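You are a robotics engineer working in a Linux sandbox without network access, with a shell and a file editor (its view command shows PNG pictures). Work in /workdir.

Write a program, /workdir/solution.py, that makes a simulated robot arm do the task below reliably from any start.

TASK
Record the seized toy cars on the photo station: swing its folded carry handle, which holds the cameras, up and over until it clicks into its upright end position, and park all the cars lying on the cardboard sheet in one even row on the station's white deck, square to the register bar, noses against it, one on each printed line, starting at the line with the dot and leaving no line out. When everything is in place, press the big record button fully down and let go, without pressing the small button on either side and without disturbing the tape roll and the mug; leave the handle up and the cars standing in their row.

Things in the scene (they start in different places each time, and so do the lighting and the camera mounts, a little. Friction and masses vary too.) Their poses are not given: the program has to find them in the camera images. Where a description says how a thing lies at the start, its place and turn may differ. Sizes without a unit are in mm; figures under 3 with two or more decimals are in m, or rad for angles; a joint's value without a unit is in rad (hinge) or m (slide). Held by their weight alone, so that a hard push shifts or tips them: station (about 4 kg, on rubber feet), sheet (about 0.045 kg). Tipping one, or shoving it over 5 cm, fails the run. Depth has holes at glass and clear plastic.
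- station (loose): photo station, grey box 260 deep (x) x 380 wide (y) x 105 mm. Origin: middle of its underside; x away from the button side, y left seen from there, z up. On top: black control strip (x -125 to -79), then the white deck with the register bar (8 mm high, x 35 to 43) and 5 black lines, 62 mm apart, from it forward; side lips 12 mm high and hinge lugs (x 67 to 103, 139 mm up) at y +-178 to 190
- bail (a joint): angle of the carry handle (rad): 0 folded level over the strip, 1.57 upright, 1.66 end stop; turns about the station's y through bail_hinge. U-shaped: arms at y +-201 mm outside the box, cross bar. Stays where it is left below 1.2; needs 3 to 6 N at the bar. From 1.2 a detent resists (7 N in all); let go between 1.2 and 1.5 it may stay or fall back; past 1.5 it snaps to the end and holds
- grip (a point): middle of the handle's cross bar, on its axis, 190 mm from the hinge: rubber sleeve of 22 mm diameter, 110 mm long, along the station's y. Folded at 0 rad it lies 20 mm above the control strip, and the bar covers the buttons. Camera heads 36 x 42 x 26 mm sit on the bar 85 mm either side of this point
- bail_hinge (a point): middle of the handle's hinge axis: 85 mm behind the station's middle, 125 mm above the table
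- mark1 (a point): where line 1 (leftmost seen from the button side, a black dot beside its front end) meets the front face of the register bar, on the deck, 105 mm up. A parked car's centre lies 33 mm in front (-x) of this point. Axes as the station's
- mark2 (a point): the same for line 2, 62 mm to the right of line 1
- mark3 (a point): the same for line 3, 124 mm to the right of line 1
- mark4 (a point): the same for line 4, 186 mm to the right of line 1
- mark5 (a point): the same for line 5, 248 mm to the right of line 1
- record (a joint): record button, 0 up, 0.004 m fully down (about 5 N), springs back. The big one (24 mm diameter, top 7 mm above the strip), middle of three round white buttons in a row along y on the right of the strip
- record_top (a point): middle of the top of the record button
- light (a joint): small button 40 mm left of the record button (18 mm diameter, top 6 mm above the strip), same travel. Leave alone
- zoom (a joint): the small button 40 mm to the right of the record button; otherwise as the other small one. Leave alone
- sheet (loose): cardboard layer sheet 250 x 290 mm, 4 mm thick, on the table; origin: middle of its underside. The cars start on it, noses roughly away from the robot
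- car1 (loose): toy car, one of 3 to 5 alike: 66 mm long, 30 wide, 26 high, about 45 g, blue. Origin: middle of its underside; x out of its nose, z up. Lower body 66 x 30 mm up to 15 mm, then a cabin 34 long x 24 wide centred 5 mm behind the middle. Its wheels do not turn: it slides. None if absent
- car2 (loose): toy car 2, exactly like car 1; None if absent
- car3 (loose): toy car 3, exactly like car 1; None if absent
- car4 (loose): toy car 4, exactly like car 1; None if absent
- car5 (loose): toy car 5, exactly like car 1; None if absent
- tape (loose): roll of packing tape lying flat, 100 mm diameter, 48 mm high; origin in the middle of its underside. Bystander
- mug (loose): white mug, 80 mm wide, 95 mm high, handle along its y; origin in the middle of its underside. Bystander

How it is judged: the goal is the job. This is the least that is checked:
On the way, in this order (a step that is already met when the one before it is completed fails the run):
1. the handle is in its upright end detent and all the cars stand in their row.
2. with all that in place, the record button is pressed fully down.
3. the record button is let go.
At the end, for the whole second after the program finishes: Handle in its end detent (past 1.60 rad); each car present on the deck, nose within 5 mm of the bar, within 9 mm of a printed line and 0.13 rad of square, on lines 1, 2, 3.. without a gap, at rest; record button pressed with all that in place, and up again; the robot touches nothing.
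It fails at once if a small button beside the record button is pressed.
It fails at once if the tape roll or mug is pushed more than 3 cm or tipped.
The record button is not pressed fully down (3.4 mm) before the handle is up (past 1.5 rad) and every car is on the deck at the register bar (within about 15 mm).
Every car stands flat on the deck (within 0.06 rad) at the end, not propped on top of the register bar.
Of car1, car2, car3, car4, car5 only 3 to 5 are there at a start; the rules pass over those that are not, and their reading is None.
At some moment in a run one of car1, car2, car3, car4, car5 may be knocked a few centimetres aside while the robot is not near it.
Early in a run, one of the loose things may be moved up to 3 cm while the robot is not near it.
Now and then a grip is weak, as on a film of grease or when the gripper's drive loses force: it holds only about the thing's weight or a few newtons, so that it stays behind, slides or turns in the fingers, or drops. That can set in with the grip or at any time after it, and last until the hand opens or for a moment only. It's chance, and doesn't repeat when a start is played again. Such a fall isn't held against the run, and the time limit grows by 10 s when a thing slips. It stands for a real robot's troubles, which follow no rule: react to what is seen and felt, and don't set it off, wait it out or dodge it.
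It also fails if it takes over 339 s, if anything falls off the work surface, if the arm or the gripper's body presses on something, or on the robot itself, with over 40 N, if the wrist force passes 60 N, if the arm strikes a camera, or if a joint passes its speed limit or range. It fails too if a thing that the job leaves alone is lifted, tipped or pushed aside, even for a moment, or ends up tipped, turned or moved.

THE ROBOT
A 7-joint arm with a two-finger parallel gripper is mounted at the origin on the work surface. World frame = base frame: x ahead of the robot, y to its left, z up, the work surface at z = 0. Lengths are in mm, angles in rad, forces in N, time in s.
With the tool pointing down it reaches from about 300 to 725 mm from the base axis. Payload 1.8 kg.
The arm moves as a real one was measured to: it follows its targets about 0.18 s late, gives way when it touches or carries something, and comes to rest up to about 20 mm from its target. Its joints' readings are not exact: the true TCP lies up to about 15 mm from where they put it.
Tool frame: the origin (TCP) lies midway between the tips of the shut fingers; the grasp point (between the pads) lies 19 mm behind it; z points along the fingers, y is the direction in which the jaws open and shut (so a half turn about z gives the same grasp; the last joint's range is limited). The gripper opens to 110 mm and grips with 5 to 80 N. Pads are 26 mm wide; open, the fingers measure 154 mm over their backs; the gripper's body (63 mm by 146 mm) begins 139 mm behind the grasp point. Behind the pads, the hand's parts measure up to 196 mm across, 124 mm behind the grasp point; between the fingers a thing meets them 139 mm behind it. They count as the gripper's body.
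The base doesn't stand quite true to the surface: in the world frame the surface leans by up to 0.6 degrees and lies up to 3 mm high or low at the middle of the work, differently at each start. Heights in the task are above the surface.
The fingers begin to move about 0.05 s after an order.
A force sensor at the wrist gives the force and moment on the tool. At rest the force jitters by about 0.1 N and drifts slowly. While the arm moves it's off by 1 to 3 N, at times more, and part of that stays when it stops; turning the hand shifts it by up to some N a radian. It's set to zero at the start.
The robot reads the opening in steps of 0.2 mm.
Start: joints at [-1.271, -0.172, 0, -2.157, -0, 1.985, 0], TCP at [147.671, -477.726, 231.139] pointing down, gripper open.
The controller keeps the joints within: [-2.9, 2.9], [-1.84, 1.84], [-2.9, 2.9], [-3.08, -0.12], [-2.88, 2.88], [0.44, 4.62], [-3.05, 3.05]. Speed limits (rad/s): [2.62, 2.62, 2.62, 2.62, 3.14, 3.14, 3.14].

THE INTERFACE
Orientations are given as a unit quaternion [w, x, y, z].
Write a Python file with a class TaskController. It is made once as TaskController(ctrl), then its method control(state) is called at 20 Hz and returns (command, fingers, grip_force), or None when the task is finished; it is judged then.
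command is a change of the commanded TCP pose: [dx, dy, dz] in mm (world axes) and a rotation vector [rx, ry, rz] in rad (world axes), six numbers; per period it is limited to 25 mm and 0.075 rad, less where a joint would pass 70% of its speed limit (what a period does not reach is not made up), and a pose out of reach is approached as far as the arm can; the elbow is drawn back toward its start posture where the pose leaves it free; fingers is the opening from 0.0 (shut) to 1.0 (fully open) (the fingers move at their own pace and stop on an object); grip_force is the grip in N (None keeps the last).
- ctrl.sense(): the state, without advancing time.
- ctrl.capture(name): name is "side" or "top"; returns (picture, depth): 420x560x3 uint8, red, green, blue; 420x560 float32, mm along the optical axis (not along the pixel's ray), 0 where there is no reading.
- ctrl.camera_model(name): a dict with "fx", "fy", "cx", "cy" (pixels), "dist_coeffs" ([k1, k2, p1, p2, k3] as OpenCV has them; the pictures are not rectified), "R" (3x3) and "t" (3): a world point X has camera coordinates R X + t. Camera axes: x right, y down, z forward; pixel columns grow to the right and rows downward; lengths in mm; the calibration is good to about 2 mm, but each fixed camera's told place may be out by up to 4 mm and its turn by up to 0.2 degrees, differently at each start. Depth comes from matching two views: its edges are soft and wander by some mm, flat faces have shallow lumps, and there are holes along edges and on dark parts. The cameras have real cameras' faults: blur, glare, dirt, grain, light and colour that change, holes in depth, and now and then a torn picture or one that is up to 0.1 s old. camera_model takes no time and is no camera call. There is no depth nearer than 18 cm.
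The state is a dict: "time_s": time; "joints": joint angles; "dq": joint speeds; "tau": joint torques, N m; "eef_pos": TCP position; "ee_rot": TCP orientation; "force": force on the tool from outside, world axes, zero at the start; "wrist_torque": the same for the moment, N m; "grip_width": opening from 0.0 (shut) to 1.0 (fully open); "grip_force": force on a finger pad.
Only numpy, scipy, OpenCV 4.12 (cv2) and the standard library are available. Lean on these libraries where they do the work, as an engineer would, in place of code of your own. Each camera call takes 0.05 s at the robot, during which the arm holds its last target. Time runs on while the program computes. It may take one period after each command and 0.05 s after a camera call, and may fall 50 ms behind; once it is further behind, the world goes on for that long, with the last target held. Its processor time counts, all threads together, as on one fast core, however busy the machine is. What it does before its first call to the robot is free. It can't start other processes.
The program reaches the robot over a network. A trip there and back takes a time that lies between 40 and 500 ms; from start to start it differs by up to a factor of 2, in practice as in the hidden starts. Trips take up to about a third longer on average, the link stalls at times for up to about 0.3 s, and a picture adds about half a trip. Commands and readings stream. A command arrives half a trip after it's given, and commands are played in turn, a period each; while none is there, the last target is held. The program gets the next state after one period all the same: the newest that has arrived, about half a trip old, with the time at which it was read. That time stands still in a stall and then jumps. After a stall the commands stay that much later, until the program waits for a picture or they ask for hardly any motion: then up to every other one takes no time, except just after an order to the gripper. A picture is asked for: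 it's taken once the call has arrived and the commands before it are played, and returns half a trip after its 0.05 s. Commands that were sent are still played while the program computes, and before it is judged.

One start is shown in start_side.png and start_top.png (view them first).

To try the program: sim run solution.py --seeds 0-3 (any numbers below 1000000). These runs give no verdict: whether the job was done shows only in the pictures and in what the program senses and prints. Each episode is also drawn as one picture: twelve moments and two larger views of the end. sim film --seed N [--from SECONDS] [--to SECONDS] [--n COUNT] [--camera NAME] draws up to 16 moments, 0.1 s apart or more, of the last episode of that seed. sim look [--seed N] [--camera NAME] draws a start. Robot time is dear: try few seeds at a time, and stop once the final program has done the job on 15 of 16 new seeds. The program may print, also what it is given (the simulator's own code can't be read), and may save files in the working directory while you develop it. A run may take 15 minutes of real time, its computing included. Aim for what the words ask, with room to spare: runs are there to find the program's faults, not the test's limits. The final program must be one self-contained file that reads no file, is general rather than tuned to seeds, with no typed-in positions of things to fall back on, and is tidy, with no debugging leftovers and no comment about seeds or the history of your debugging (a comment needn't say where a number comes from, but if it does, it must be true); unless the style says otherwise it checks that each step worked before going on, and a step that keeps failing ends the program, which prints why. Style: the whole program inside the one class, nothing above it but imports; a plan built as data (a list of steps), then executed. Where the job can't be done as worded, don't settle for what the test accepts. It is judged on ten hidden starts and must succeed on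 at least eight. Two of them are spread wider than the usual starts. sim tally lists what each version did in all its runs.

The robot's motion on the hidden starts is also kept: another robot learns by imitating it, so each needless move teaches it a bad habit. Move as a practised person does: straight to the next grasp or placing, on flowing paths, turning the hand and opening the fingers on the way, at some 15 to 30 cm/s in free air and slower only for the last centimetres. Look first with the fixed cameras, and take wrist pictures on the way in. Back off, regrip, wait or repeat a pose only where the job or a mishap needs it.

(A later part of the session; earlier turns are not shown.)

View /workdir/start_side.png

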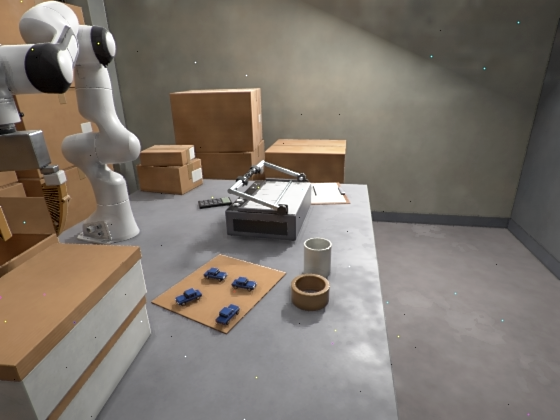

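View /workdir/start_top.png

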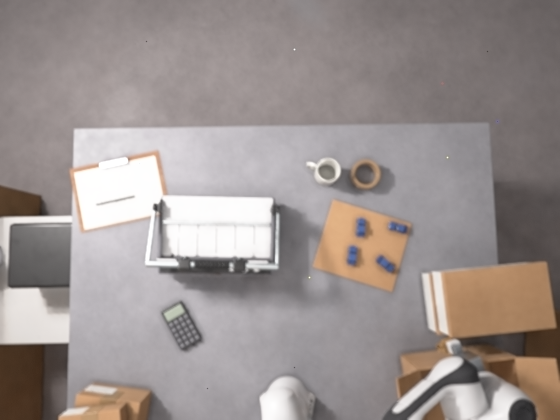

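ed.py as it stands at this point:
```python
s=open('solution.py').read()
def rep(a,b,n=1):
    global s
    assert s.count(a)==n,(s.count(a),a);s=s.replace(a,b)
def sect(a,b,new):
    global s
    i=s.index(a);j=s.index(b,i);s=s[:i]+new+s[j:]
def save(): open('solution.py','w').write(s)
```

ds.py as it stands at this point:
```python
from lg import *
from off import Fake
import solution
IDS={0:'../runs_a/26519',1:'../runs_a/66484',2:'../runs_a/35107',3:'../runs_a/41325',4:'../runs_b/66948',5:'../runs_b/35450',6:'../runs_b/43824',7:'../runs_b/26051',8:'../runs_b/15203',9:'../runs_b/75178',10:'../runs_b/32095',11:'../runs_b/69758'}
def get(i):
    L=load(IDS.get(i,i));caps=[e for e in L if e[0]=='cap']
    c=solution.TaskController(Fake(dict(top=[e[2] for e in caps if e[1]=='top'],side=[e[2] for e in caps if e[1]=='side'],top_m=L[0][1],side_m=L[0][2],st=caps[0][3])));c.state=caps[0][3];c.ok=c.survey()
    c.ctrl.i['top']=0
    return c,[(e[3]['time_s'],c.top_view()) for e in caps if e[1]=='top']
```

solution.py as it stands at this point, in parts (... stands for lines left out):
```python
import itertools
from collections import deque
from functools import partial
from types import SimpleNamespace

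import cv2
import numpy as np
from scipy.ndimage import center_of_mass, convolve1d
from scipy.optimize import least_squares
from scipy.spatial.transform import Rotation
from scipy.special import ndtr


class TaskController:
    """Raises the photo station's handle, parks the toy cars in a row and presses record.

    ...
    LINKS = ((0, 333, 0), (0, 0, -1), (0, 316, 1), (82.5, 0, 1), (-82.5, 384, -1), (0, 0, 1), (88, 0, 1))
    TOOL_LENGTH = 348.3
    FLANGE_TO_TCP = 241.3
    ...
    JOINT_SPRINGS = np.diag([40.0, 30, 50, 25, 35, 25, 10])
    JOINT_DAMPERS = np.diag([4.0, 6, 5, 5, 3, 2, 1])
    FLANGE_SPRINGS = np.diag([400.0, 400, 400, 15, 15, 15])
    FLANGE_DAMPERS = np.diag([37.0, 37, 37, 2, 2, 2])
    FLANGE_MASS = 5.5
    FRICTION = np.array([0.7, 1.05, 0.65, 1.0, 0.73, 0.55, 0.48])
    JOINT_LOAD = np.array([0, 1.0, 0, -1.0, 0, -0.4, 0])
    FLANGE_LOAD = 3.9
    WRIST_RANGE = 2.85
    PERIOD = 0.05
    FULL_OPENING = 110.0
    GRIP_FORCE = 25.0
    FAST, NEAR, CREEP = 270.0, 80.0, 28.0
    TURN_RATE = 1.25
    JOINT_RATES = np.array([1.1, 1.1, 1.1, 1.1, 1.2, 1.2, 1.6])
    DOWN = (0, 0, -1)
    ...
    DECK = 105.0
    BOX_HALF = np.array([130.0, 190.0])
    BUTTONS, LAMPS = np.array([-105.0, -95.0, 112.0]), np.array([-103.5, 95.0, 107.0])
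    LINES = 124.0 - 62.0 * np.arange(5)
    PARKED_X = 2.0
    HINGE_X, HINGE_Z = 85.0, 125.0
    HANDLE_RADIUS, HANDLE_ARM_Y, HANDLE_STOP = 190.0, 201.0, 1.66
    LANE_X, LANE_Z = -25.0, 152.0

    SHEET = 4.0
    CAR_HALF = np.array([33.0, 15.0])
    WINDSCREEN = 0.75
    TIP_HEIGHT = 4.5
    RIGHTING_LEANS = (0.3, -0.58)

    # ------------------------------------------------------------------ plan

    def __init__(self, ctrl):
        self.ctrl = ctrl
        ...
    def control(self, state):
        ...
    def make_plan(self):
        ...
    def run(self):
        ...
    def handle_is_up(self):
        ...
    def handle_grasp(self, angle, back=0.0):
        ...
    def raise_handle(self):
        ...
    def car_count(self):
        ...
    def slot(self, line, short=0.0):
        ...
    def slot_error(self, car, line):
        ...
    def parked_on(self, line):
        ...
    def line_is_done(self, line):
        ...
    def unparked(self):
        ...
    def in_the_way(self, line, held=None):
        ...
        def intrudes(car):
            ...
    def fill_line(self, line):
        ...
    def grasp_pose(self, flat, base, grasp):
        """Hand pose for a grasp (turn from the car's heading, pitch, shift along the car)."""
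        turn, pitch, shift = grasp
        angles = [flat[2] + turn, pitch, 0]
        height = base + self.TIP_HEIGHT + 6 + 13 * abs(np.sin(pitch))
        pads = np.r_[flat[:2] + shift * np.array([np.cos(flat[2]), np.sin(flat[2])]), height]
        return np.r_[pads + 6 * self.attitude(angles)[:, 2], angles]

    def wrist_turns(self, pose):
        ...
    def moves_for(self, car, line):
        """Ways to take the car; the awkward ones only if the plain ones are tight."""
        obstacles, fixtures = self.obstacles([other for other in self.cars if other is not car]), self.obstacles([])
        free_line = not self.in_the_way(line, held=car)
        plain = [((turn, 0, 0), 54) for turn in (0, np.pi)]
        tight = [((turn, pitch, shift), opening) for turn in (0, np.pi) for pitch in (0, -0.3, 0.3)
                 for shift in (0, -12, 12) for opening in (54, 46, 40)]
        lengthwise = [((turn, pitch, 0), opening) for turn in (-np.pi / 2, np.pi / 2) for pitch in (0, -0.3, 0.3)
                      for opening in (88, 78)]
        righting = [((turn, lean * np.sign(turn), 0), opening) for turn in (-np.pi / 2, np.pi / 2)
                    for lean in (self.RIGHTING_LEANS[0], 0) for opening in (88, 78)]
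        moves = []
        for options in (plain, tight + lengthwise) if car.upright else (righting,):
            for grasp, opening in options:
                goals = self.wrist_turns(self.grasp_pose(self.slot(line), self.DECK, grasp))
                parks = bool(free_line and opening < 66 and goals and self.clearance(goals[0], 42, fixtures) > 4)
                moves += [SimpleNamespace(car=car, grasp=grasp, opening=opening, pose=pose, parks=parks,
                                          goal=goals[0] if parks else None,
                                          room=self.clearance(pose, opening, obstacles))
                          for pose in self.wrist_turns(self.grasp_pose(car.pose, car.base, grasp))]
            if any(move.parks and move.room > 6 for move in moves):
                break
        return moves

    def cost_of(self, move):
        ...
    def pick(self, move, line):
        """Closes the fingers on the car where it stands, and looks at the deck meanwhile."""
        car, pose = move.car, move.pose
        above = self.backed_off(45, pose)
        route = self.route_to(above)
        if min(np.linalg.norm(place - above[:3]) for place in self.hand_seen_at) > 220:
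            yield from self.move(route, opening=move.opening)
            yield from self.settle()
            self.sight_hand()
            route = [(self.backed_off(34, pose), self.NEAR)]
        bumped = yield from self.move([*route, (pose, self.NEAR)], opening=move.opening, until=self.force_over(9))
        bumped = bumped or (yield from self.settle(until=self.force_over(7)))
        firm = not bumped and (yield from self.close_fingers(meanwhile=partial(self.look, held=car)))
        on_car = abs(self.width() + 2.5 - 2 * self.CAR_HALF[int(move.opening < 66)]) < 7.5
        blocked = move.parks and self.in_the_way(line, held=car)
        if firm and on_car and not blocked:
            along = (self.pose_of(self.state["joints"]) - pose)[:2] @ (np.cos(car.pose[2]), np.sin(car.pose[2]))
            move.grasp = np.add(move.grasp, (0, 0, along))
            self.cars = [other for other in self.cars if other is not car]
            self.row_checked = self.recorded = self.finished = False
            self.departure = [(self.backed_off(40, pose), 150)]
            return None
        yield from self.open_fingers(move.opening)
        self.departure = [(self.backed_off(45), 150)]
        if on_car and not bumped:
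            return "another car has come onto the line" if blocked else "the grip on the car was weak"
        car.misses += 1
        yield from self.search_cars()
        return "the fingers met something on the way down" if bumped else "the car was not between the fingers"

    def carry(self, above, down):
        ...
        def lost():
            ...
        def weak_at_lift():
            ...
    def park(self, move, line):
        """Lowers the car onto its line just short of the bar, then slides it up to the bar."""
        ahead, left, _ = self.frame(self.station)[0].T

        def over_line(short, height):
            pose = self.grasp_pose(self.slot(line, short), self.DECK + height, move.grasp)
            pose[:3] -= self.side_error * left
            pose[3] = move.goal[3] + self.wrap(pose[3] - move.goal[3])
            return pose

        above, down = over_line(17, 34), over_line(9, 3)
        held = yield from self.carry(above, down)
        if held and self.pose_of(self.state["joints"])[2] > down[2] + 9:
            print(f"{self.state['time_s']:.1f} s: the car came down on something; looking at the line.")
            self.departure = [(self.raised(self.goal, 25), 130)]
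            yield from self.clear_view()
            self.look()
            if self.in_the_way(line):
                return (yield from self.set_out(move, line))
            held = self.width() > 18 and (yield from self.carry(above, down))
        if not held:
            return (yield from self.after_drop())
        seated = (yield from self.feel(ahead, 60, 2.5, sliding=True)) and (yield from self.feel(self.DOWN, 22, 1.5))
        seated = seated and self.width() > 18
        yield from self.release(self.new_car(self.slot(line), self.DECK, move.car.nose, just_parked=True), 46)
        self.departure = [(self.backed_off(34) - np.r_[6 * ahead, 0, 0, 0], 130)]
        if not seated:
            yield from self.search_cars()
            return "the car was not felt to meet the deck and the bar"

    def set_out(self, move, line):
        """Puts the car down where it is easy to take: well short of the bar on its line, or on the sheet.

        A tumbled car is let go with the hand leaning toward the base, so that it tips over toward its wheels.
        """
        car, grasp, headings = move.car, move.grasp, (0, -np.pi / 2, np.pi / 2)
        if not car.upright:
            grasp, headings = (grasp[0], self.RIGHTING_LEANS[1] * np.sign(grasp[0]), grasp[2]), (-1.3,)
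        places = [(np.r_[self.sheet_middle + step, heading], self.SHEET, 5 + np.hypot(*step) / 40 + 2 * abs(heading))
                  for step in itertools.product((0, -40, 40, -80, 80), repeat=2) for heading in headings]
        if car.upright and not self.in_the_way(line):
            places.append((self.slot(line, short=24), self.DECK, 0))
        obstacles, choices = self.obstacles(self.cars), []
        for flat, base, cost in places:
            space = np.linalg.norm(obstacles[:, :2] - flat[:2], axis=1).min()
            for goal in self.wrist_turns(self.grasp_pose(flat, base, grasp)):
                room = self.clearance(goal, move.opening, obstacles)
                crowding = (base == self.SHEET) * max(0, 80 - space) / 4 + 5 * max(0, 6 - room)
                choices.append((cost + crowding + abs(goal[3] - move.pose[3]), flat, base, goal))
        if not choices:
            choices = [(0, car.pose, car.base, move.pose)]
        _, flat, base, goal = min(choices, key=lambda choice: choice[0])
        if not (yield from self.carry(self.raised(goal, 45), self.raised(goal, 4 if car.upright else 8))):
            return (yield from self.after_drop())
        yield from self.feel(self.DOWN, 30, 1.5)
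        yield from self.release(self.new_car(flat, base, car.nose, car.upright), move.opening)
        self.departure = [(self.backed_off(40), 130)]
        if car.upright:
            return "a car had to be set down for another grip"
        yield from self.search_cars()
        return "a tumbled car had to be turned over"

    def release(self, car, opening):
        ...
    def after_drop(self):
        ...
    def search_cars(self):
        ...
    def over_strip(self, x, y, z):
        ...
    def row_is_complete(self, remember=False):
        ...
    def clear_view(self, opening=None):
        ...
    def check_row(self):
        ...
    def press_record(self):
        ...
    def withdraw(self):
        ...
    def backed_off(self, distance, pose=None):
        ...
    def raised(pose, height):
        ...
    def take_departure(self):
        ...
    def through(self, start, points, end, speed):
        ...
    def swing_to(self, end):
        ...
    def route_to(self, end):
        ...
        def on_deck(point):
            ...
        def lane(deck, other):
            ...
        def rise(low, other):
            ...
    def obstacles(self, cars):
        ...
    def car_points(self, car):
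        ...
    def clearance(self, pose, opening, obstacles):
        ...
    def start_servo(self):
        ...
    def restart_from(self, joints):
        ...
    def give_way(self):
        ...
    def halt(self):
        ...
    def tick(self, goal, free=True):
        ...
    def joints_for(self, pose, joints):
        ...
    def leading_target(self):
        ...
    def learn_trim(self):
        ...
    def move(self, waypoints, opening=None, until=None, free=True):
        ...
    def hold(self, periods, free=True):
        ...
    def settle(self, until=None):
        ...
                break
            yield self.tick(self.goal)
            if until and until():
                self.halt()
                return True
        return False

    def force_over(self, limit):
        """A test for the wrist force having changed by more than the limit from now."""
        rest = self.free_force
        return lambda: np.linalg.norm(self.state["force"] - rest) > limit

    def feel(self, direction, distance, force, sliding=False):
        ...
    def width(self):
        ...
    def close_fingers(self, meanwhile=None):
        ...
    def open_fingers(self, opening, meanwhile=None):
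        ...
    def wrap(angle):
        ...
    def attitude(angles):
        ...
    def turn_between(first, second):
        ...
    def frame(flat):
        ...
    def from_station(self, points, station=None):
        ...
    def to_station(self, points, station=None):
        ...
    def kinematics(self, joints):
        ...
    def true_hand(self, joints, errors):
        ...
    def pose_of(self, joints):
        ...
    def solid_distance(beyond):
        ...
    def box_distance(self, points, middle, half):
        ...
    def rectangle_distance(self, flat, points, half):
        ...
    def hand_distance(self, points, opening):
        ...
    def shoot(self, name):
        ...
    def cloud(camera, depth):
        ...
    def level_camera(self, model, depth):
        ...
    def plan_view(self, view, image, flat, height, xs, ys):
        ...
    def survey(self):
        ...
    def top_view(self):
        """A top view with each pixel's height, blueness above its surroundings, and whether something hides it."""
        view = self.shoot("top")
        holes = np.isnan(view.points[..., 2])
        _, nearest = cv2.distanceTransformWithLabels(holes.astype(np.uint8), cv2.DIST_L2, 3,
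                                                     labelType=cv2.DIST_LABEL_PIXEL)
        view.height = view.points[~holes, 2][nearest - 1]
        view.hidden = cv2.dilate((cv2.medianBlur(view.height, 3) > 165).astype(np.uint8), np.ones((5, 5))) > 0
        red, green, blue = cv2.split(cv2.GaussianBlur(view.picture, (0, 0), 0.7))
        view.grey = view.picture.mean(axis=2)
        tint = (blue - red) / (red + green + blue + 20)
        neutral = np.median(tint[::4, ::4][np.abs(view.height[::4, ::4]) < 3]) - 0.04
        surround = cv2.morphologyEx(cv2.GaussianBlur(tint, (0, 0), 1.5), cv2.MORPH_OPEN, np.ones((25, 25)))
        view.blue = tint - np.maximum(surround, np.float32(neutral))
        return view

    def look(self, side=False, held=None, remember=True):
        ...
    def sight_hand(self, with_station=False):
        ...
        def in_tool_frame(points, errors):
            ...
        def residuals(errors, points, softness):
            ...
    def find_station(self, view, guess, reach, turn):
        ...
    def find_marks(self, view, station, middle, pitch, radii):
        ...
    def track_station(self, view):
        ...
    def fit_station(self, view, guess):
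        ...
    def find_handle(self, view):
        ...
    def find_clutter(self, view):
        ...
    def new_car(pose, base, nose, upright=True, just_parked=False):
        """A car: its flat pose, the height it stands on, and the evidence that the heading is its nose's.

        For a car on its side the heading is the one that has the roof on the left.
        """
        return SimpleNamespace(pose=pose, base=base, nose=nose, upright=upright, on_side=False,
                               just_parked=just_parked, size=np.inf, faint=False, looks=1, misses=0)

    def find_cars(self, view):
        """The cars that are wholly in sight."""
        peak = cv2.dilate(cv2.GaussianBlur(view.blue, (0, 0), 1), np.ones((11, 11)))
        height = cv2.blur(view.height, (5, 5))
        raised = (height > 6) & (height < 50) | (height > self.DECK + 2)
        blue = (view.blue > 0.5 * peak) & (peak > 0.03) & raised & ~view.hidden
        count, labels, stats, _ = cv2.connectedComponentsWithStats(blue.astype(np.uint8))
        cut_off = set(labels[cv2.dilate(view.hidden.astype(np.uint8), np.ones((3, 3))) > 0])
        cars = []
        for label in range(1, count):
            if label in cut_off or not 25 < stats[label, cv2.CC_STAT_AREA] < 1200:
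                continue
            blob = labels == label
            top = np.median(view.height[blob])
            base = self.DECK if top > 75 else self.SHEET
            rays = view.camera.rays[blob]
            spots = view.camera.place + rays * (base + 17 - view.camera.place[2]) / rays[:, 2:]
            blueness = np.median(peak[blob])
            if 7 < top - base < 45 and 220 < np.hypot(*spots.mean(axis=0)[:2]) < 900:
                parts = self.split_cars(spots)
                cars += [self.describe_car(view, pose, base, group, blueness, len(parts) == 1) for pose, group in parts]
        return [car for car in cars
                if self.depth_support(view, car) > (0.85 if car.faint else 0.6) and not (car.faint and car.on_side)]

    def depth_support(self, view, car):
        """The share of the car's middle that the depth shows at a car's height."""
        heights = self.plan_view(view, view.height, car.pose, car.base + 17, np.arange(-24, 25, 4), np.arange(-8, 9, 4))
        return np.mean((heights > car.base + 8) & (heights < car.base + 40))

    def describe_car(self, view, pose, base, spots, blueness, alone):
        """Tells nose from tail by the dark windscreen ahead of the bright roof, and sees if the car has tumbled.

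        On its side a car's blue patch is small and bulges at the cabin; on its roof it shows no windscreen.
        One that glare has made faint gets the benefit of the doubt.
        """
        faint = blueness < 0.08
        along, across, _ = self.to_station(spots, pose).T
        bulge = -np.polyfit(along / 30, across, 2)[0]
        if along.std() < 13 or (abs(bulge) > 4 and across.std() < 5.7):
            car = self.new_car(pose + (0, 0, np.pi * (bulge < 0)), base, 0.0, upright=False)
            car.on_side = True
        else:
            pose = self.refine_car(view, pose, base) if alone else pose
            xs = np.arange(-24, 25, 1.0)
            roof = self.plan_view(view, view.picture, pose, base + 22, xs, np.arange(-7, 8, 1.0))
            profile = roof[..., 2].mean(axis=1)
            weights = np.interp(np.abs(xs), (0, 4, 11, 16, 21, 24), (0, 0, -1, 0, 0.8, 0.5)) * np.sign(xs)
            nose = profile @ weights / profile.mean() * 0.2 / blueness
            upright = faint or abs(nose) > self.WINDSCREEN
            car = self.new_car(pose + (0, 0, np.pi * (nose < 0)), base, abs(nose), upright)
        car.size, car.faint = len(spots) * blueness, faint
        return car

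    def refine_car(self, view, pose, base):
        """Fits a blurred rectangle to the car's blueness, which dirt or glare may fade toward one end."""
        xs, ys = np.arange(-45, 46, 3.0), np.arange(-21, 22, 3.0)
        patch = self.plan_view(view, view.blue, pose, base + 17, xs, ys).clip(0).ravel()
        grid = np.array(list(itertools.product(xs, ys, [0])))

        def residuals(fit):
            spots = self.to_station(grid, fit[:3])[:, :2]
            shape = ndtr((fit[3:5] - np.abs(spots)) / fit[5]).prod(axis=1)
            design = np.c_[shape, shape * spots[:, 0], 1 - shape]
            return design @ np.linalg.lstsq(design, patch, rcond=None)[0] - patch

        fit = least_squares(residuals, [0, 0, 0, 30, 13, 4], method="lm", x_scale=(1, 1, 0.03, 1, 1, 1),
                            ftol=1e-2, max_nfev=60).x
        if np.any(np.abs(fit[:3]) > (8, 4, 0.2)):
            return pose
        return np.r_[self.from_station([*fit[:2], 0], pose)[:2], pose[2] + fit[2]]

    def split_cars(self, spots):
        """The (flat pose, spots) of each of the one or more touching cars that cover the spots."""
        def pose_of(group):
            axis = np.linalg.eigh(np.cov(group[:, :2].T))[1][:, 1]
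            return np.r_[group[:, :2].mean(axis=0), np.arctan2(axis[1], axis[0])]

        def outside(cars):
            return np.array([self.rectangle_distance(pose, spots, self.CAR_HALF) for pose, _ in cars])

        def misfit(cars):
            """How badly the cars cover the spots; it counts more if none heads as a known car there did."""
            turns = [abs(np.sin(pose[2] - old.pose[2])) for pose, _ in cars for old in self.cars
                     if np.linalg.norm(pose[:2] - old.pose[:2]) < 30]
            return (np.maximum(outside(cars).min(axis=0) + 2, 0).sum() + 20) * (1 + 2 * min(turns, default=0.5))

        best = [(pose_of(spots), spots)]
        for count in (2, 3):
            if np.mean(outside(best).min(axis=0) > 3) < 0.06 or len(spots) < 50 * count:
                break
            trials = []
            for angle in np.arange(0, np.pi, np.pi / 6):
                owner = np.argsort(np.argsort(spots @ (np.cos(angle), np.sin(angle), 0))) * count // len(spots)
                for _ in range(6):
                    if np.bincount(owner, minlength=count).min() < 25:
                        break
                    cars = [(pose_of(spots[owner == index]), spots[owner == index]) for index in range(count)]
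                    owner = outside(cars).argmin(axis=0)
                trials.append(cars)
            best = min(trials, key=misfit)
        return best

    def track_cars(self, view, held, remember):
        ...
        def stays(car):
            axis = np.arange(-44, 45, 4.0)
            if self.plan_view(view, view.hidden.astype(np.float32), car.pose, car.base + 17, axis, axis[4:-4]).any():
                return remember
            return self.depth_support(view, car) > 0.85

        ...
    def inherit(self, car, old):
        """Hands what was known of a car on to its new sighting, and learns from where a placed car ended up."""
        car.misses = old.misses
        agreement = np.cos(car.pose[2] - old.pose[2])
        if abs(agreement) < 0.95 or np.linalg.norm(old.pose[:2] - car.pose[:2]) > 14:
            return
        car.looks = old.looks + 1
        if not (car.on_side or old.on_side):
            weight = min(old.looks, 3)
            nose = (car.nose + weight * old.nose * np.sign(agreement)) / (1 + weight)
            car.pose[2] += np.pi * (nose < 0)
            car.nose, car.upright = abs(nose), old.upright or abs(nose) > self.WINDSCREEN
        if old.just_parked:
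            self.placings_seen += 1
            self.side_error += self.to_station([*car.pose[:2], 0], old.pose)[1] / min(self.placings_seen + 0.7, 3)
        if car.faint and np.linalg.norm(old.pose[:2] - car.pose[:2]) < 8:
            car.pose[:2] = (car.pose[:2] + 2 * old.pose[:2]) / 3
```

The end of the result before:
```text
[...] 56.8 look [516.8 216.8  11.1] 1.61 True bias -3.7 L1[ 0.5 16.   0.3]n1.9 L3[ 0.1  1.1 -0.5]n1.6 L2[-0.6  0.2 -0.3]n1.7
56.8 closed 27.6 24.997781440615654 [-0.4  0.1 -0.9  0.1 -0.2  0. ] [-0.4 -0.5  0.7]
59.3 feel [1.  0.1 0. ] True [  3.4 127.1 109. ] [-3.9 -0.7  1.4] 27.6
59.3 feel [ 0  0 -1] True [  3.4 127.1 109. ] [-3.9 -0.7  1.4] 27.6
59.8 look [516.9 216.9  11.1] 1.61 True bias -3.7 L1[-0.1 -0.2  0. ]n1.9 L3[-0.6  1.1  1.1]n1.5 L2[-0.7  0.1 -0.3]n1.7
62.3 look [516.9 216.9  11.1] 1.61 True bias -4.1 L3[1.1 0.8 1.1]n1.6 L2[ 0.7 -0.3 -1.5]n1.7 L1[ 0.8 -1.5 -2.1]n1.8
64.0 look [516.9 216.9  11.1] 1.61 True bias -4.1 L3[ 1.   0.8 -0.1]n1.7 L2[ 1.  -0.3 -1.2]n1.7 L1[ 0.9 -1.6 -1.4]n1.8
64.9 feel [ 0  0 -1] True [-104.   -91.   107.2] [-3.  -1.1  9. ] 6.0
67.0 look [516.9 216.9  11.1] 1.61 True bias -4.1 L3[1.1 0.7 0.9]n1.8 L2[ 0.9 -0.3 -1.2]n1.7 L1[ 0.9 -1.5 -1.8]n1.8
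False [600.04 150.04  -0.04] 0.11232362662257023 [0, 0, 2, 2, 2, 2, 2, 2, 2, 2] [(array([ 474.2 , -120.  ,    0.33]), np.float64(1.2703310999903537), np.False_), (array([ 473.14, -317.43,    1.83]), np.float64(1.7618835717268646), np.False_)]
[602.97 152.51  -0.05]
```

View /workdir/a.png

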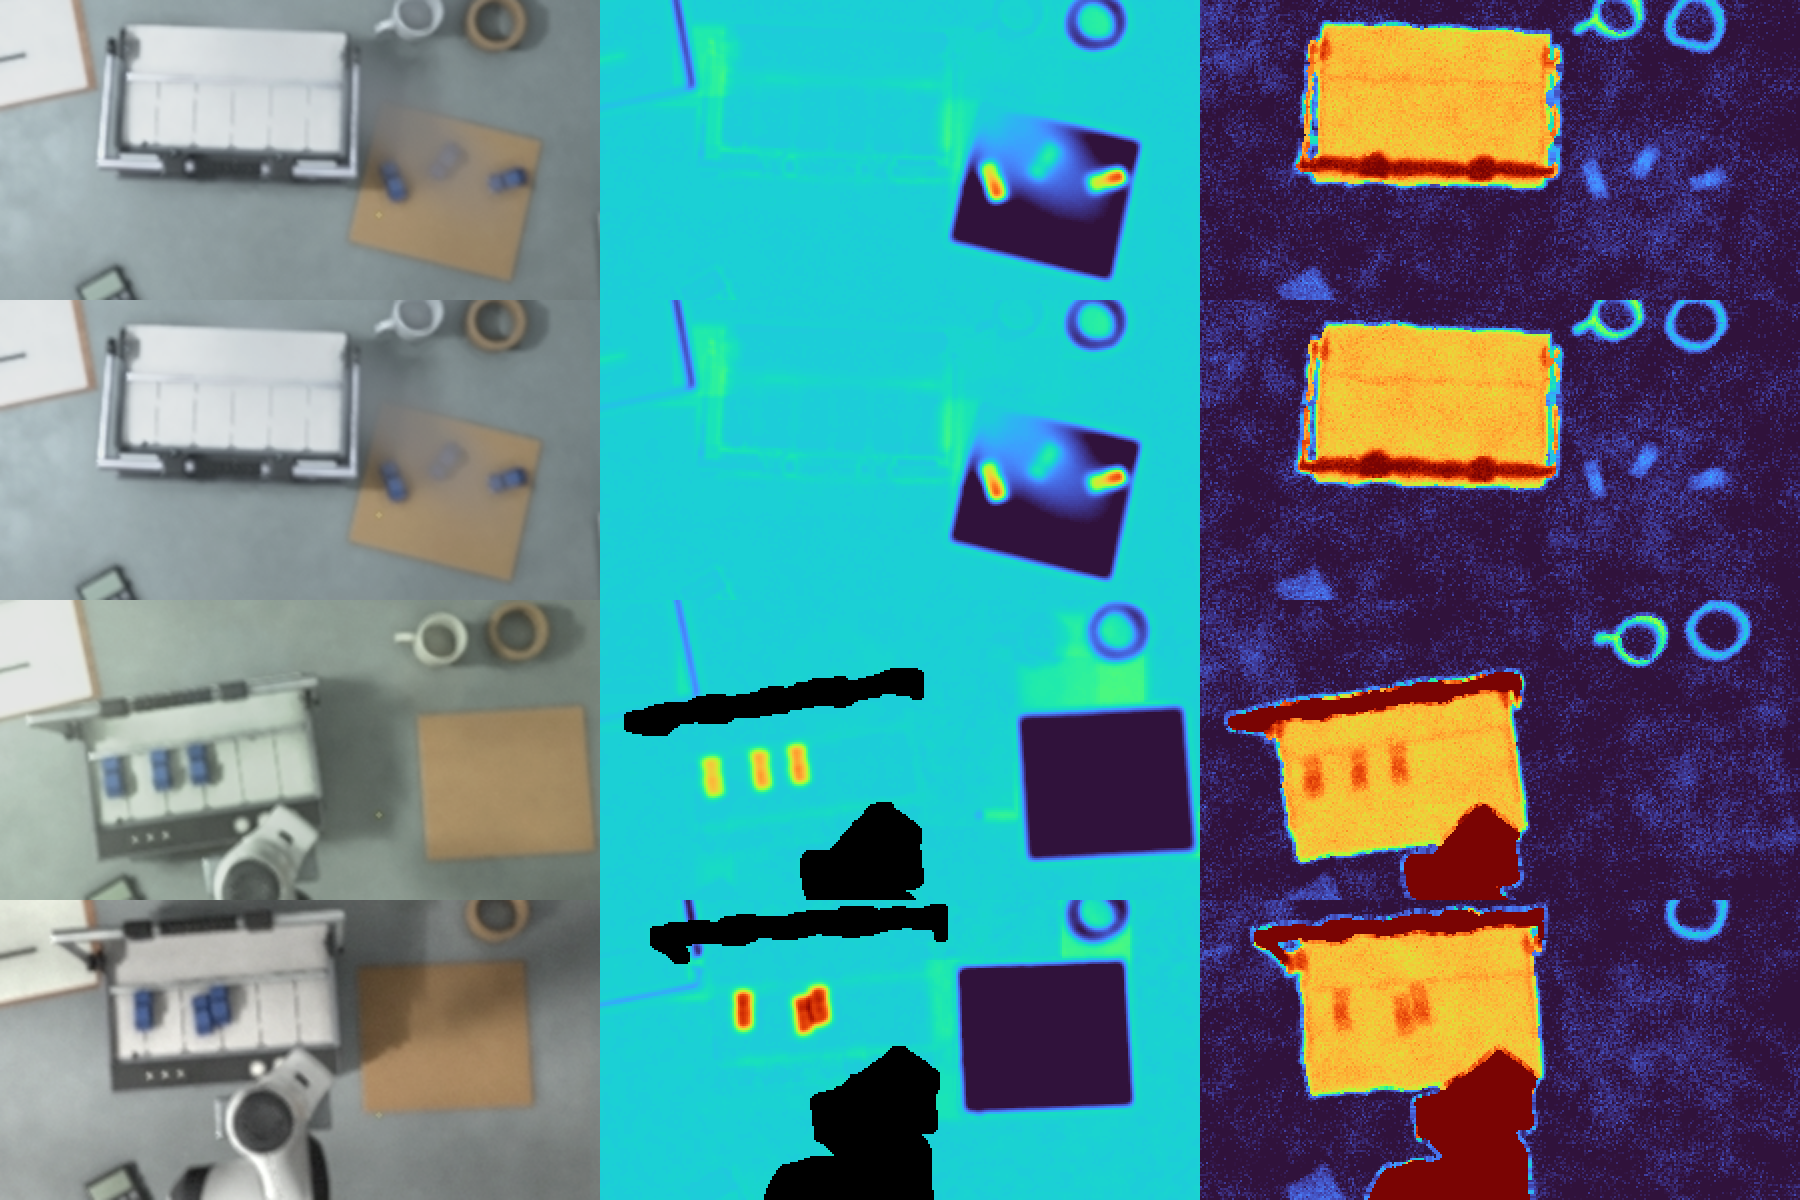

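```bash
cd /workdir && cp solution.py v_b.py; cat > e12.py <<'E'
from ed import *
rep('''    CAR_HALF = np.array([33.0, 15.0])
''','''    CAR_HALF = np.array([33.0, 15.0])
    WIDTH, LENGTH, CABIN = 30.0, 66.0, 34.0
''')
rep('''        """Hand pose for a grasp (turn from the car's heading, pitch, shift along the car)."""
        turn, pitch, shift = grasp
''','''        """Hand pose for a grasp (turn from the car's heading, pitch, shift along the car, extra height)."""
        turn, pitch, shift, lift = grasp
''')
rep("height = base + self.TIP_HEIGHT + 6 + 13 * abs(np.sin(pitch))","height = base + self.TIP_HEIGHT + lift + 6 + 13 * abs(np.sin(pitch))")
sect('        plain = [((turn','    def pick(','''        across, along = (0, np.pi), (-np.pi / 2, np.pi / 2)
        plain = [((turn, 0, 0, 0), self.WIDTH, 54) for turn in across]
        tight = [((turn, pitch, shift, 0), self.WIDTH, opening) for turn in across for pitch in (0, -0.3, 0.3)
                 for shift in (0, -12, 12) for opening in (54, 46, 40)]
        lengthwise = [((turn, pitch, 0, 0), self.LENGTH, opening) for turn in along for pitch in (0, -0.3, 0.3)
                      for opening in (88, 78)]
        by_cabin = [((turn, 0, -5, 14), self.CABIN, 54) for turn in along]
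        righting = [((turn, lean * np.sign(turn), 0, 0), self.LENGTH, opening) for turn in along
                    for lean in (self.RIGHTING_LEANS[0], 0) for opening in (88, 78)]
        moves = []
        for options in (plain, tight + lengthwise + by_cabin) if car.upright else (righting,):
            for grasp, span, opening in options:
                goals = self.wrist_turns(self.grasp_pose(self.slot(line), self.DECK, grasp))
                parks = bool(free_line and span == self.WIDTH and goals and self.clearance(goals[0], 42, fixtures) > 4)
                moves += [SimpleNamespace(car=car, grasp=grasp, span=span, opening=opening, pose=pose, parks=parks,
                                          goal=goals[0] if parks else None,
                                          room=self.clearance(pose, opening, obstacles))
                          for pose in self.wrist_turns(self.grasp_pose(car.pose, car.base, grasp))]
            if not car.missed and any(move.parks and move.room > 6 for move in moves):
                break
        return moves

    def cost_of(self, move):
        """Prefers short, roomy, plain moves, and cars that are on the deck or would not suit the last line."""
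        car, (_, pitch, shift, lift) = move.car, move.grasp
        turning = abs(move.pose[3] - self.goal[3])
        turning += abs(move.pose[3] - move.goal[3]) + abs(self.wrap(move.goal[3])) if move.parks else 25
        awkwardness = ((40 if car.upright else -20) * abs(pitch) + (abs(shift) + lift) / 3
                       + max(0, move.span + 22 - move.opening) / 2)
        tightness = 8 * max(0, 6 - move.room) + 12 * max(0, 1 - move.room)
        failures = 5 * len(car.missed) + 20 * car.missed.count(move.span)
        ends = ((car.pose, car.base), (self.slot(self.car_count - 1), self.DECK))
        can_wait = any(all(self.wrist_turns(self.grasp_pose(*end, (turn, 0, 0, 0))) for end in ends)
                       for turn in (0, np.pi))
        return (turning + np.linalg.norm(move.pose[:2] - self.station[:2]) / 200 + awkwardness + tightness + failures
                + 8 * can_wait + 15 * (car.base == self.SHEET))

''')
rep('''        firm = not bumped and''','''        bumped = bumped or self.stopped_short(pose)
        firm = not bumped and''')
rep("abs(self.width() + 2.5 - 2 * self.CAR_HALF[int(move.opening < 66)]) < 7.5","abs(self.width() + 2.5 - move.span) < 7.5")
rep("(0, 0, along))","(0, 0, along, 0))")
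rep("        car.misses += 1\n","        car.missed.append(move.span)\n")
rep('if held and self.pose_of(self.state["joints"])[2] > down[2] + 9:','if held and self.stopped_short(down):')
rep('''    def force_over(''','''    def stopped_short(self, pose):
        """Whether something below keeps the hand from coming down to the pose."""
        return self.pose_of(self.state["joints"])[2] > pose[2] + 9

    def force_over(''')
rep("np.sign(grasp[0]), grasp[2]), (-1.3,)","np.sign(grasp[0]), *grasp[2:]), (-1.3,)")
rep("looks=1, misses=0)","looks=1, missed=[])")
rep("        car.misses = old.misses\n        agreement","        agreement")
rep("        car.looks = old.looks + 1\n","        car.looks, car.missed = old.looks + 1, old.missed\n")
rep('''        view.blue = tint - np.maximum(surround, np.float32(neutral))
''','''        view.blue, view.contrast = tint - np.maximum(surround, np.float32(neutral)), tint - surround
''')
sect('    def find_cars(','    def split_cars(','''    def find_cars(self, view):
        """The cars that are wholly in sight: the blue ones, then those that are only bluer than what they stand on."""
        cars = []
        for blue in (view.blue, view.contrast):
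            for spots, base, blueness in self.find_blobs(view, blue):
                if any(self.rectangle_distance(car.pose, spots, self.CAR_HALF - 5).min() < 0 for car in cars):
                    continue
                parts = self.split_cars(spots)
                for pose, group in parts:
                    car = self.describe_car(view, blue if len(parts) == 1 else None, pose, base, group, blueness)
                    car.faint = blueness < 0.08 or blue is view.contrast
                    if car.faint:
                        car.upright, car.nose = True, min(car.nose, 0.5)
                    if self.depth_shows(view, car) and not (car.faint and car.on_side):
                        cars.append(car)
        return cars

    def find_blobs(self, view, blue):
        """Yields each raised patch that stands out in the blue image: its spots, what it stands on, its blueness."""
        peak = cv2.dilate(cv2.GaussianBlur(blue, (0, 0), 1), np.ones((11, 11)))
        height = cv2.blur(view.height, (5, 5))
        raised = (height > 6) & (height < 50) | (height > self.DECK + 2)
        patches = (blue > 0.5 * peak) & (peak > 0.03) & raised & ~view.hidden
        count, labels, stats, _ = cv2.connectedComponentsWithStats(patches.astype(np.uint8))
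        cut_off = set(labels[cv2.dilate(view.hidden.astype(np.uint8), np.ones((3, 3))) > 0])
        for label in range(1, count):
            if label in cut_off or not 25 < stats[label, cv2.CC_STAT_AREA] < 1200:
                continue
            blob = labels == label
            top = np.median(view.height[blob])
            base = self.DECK if top > 75 else self.SHEET
            rays = view.camera.rays[blob]
            spots = view.camera.place + rays * (base + 17 - view.camera.place[2]) / rays[:, 2:]
            if 7 < top - base < 45 and 220 < np.hypot(*spots.mean(axis=0)[:2]) < 900:
                yield spots, base, np.median(peak[blob])

    def depth_shows(self, view, car, strictly=False):
        """Whether the depth shows something car high at the car's place; strictly, all of it, and standing free."""
        heights = self.plan_view(view, view.height, car.pose, car.base + 17,
                                 np.arange(-24, 25, 4), np.arange(-28, 29, 4)) - car.base
        share = np.mean((heights[:, 5:-5] > 8) & (heights[:, 5:-5] < 40))
        if strictly or car.faint:
            return share > 0.85 and np.median(heights[:, [0, -1]], axis=0).mean() < 10
        return share > 0.6

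    def describe_car(self, view, blue, pose, base, spots, blueness):
        """Tells nose from tail by the dark windscreen ahead of the bright roof, and sees if the car has tumbled.

        On its side a car's blue patch is small and bulges at the cabin; on its roof it shows no windscreen.
        The pose is refined on the blue image, if one is given.
        """
        along, across, _ = self.to_station(spots, pose).T
        bulge = -np.polyfit(along / 30, across, 2)[0]
        if along.std() < 13 or (abs(bulge) > 4 and across.std() < 5.7):
            car = self.new_car(pose + (0, 0, np.pi * (bulge < 0)), base, 0.0, upright=False)
            car.on_side = True
        else:
            pose = pose if blue is None else self.refine_car(view, blue, pose, base)
            xs = np.arange(-24, 25, 1.0)
            roof = self.plan_view(view, view.picture, pose, base + 22, xs, np.arange(-7, 8, 1.0))
            profile = roof[..., 2].mean(axis=1)
            weights = np.interp(np.abs(xs), (0, 4, 11, 16, 21, 24), (0, 0, -1, 0, 0.8, 0.5)) * np.sign(xs)
            nose = detrend(profile) @ weights / profile.mean() * 0.2 / blueness
            car = self.new_car(pose + (0, 0, np.pi * (nose < 0)), base, abs(nose), abs(nose) > self.WINDSCREEN)
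        car.size = len(spots) * blueness
        return car

    def refine_car(self, view, blue, pose, base):
        """Fits a blurred rectangle to the car's blueness, which dirt or glare may fade toward one end."""
        xs, ys = np.arange(-45, 46, 3.0), np.arange(-21, 22, 3.0)
        patch = self.plan_view(view, blue, pose, base + 17, xs, ys).clip(0).ravel()
        grid = np.array(list(itertools.product(xs, ys, [0])))

        def residuals(fit):
            spots = self.to_station(grid, fit[:3])[:, :2]
            shape = ndtr((fit[3:5] - np.abs(spots)) / fit[5]).prod(axis=1)
            design = np.c_[shape, shape * spots[:, 0], 1 - shape]
            return design @ np.linalg.lstsq(design, patch, rcond=None)[0] - patch

        fit = least_squares(residuals, [0, 0, 0, 30, 13, 4], method="lm", x_scale=(1, 1, 0.03, 1, 1, 1),
                            ftol=1e-2, max_nfev=60).x
        if np.any(np.abs(fit[:3]) > (8, 4, 0.2)):
            return pose
        return np.r_[self.from_station([*fit[:2], 0], pose)[:2], pose[2] + fit[2]]

''')
rep("return self.depth_support(view, car) > 0.85","return self.depth_shows(view, car, strictly=True)")
rep("from scipy.spatial","from scipy.signal import detrend\nfrom scipy.spatial")
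save()
E
python3 e12.py; awk 'length>120{print FILENAME": "FNR": "length}' solution.py
cat > st6.py <<'E'
from ds import *
import time,glob,os
T=solution.TaskController;od=T.describe_car
def d(s,view,blue,pose,base,spots,bl):
    c=od(s,view,blue,pose,base,spots,bl);c.raw=c.nose;return c
T.describe_car=d
for i in list(range(12))+['../runs_c/'+os.path.basename(f)[:-4] for f in sorted(glob.glob('runs_c/*'))]:
    c,vs=get(i);n=[];tum=[];N=[];F=[];tt=0;back=0
    for t,v in vs[1:]:
        if t>8:c.handle=1.6;c.track_station(v)
        t0=time.process_time();f=c.find_cars(v);tt=max(tt,time.process_time()-t0);c.track_cars(v,None,True);n.append(len(f));tum+=[(round(t),'S' if x.on_side else 'R') for x in f if not x.upright]
        N+=[x.raw for x in f if not x.on_side];F+=[(*np.round(x.pose*[1,1,57]).astype(int).tolist(),round(float(x.raw),1)) for x in f if x.faint and x.base<50]
        back+=sum(x.base>50 and np.cos(x.pose[2])<0 for x in f)
    print(str(i)[-5:],c.ok,c.car_count,''.join(map(str,n)),tum[:5],np.percentile(N,[0,50]),'back',back,round(tt,2),F[:7])
E
python3 st6.py
```

```text
0 True 5 5143332324255 [] [1.14 1.64] back 0 0.12 []
1 True 4 4131221343144 [] [1.46 2.25] back 0 0.06 []
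2 True 3 30211122033 [(35, 'R')] [0.39 1.87] back 0 0.08 []
3 True 4 41312213144 [] [1.15 1.53] back 0 0.08 []
4 True 4 40312313144 [] [1.41 1.81] back 0 0.12 []
5 True 5 5241332324255 [] [1.06 1.38] back 0 0.11 []
6 True 4 41322221113044404044223342144 [(97, 'S'), (100, 'S'), (107, 'S'), (116, 'S'), (119, 'S')] [1.12 1.74] back 0 0.06 []
7 True 3 312112033 [] [1.14 1.77] back 0 0.06 []
8 True 3 333 [] [1.92 2.19] back 0 0.05 []
9 True 4 413343322243324322122332231 [(54, 'R')] [0.57 1.66] back 0 0.11 []
10 True 3 312112033 [] [1.19 1.35] back 0 0.04 []
11 True 5 52423544333342325253145114522454445221054455 [] [0.46 1.62] back 0 0.09 []
14347 True 5 550433324242443355 [(59, 'R')] [0.23 1.69] back 0 0.08 []
15203 True 3 3312212033 [] [1.84 2.  ] back 0 0.06 []
26051 True 3 312112033 [] [1.14 1.77] back 0 0.05 []
26519 True 5 555 [] [1.48 1.81] back 0 0.07 []
29164 True 3 33022120333 [] [1.33 1.6 ] back 0 0.1 []
30604 True 5 55141322424255 [] [1.5  1.75] back 0 0.08 []
32095 True 3 312112033 [] [1.19 1.35] back 0 0.05 []
35107 True 3 322311323121121112033 [(20, 'S'), (20, 'S'), (24, 'S'), (31, 'S')] [1.01 1.89] back 0 0.06 []
35450 True 5 5241332324255 [] [1.06 1.38] back 0 0.11 []
38827 True 3 33222120333302100333 [] [1.23 1.48] back 0 0.06 []
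39285 True 3 33021120333 [] [1.36 1.66] back 0 0.05 []
41241 True 4 4423222131444 [] [1.4  1.58] back 0 0.08 []
41325 True 4 41312213144 [] [1.15 1.53] back 0 0.09 []
43824 True 4 41322221113044404044223342144 [(97, 'S'), (100, 'S'), (107, 'S'), (116, 'S'), (119, 'S')] [1.12 1.74] back 0 0.09 []
47447 True 3 33021120333 [] [1.44 1.94] back 0 0.05 []
47884 True 3 33021120333 [] [1.22 1.55] back 0 0.04 []
48484 True 3 330221203300333 [] [1.22 1.77] back 0 0.05 [(502, -379, -151, 1.9)]
49678 True 3 3333333 [] [1.31 1.64] back 0 0.11 [(505, -212, 140, 1.3), (505, -212, 141, 1.4), (505, -212, 141, 1.3), (505, -212, 140, 1.3), (505, -212, 141, 1.3), (505, -212, 141, 1.3), (505, -212, 140, 1.3)]
49810 True 4 44234133123131444 [] [1.58 1.77] back 0 0.06 []
66484 True 4 44044 [(20, 'S'), (22, 'S')] [1.32 1.62] back 0 0.05 []
66928 True 3 33121120103321333 [(11, 'R'), (48, 'R'), (57, 'R'), (60, 'R')] [0.06 1.68] back 0 0.07 []
66948 True 4 40312313144 [] [1.41 1.81] back 0 0.09 []
69758 True 5 55242342323255 [] [1.23 1.58] back 0 0.09 []
75178 True 4 441322213333223144 [] [0.83 1.59] back 0 0.1 []
78599 True 3 3302112033302112033 [] [1.29 1.74] back 0 0.08 []
82144 True 3 33021120333 [] [1.21 1.59] back 0 0.09 []
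```

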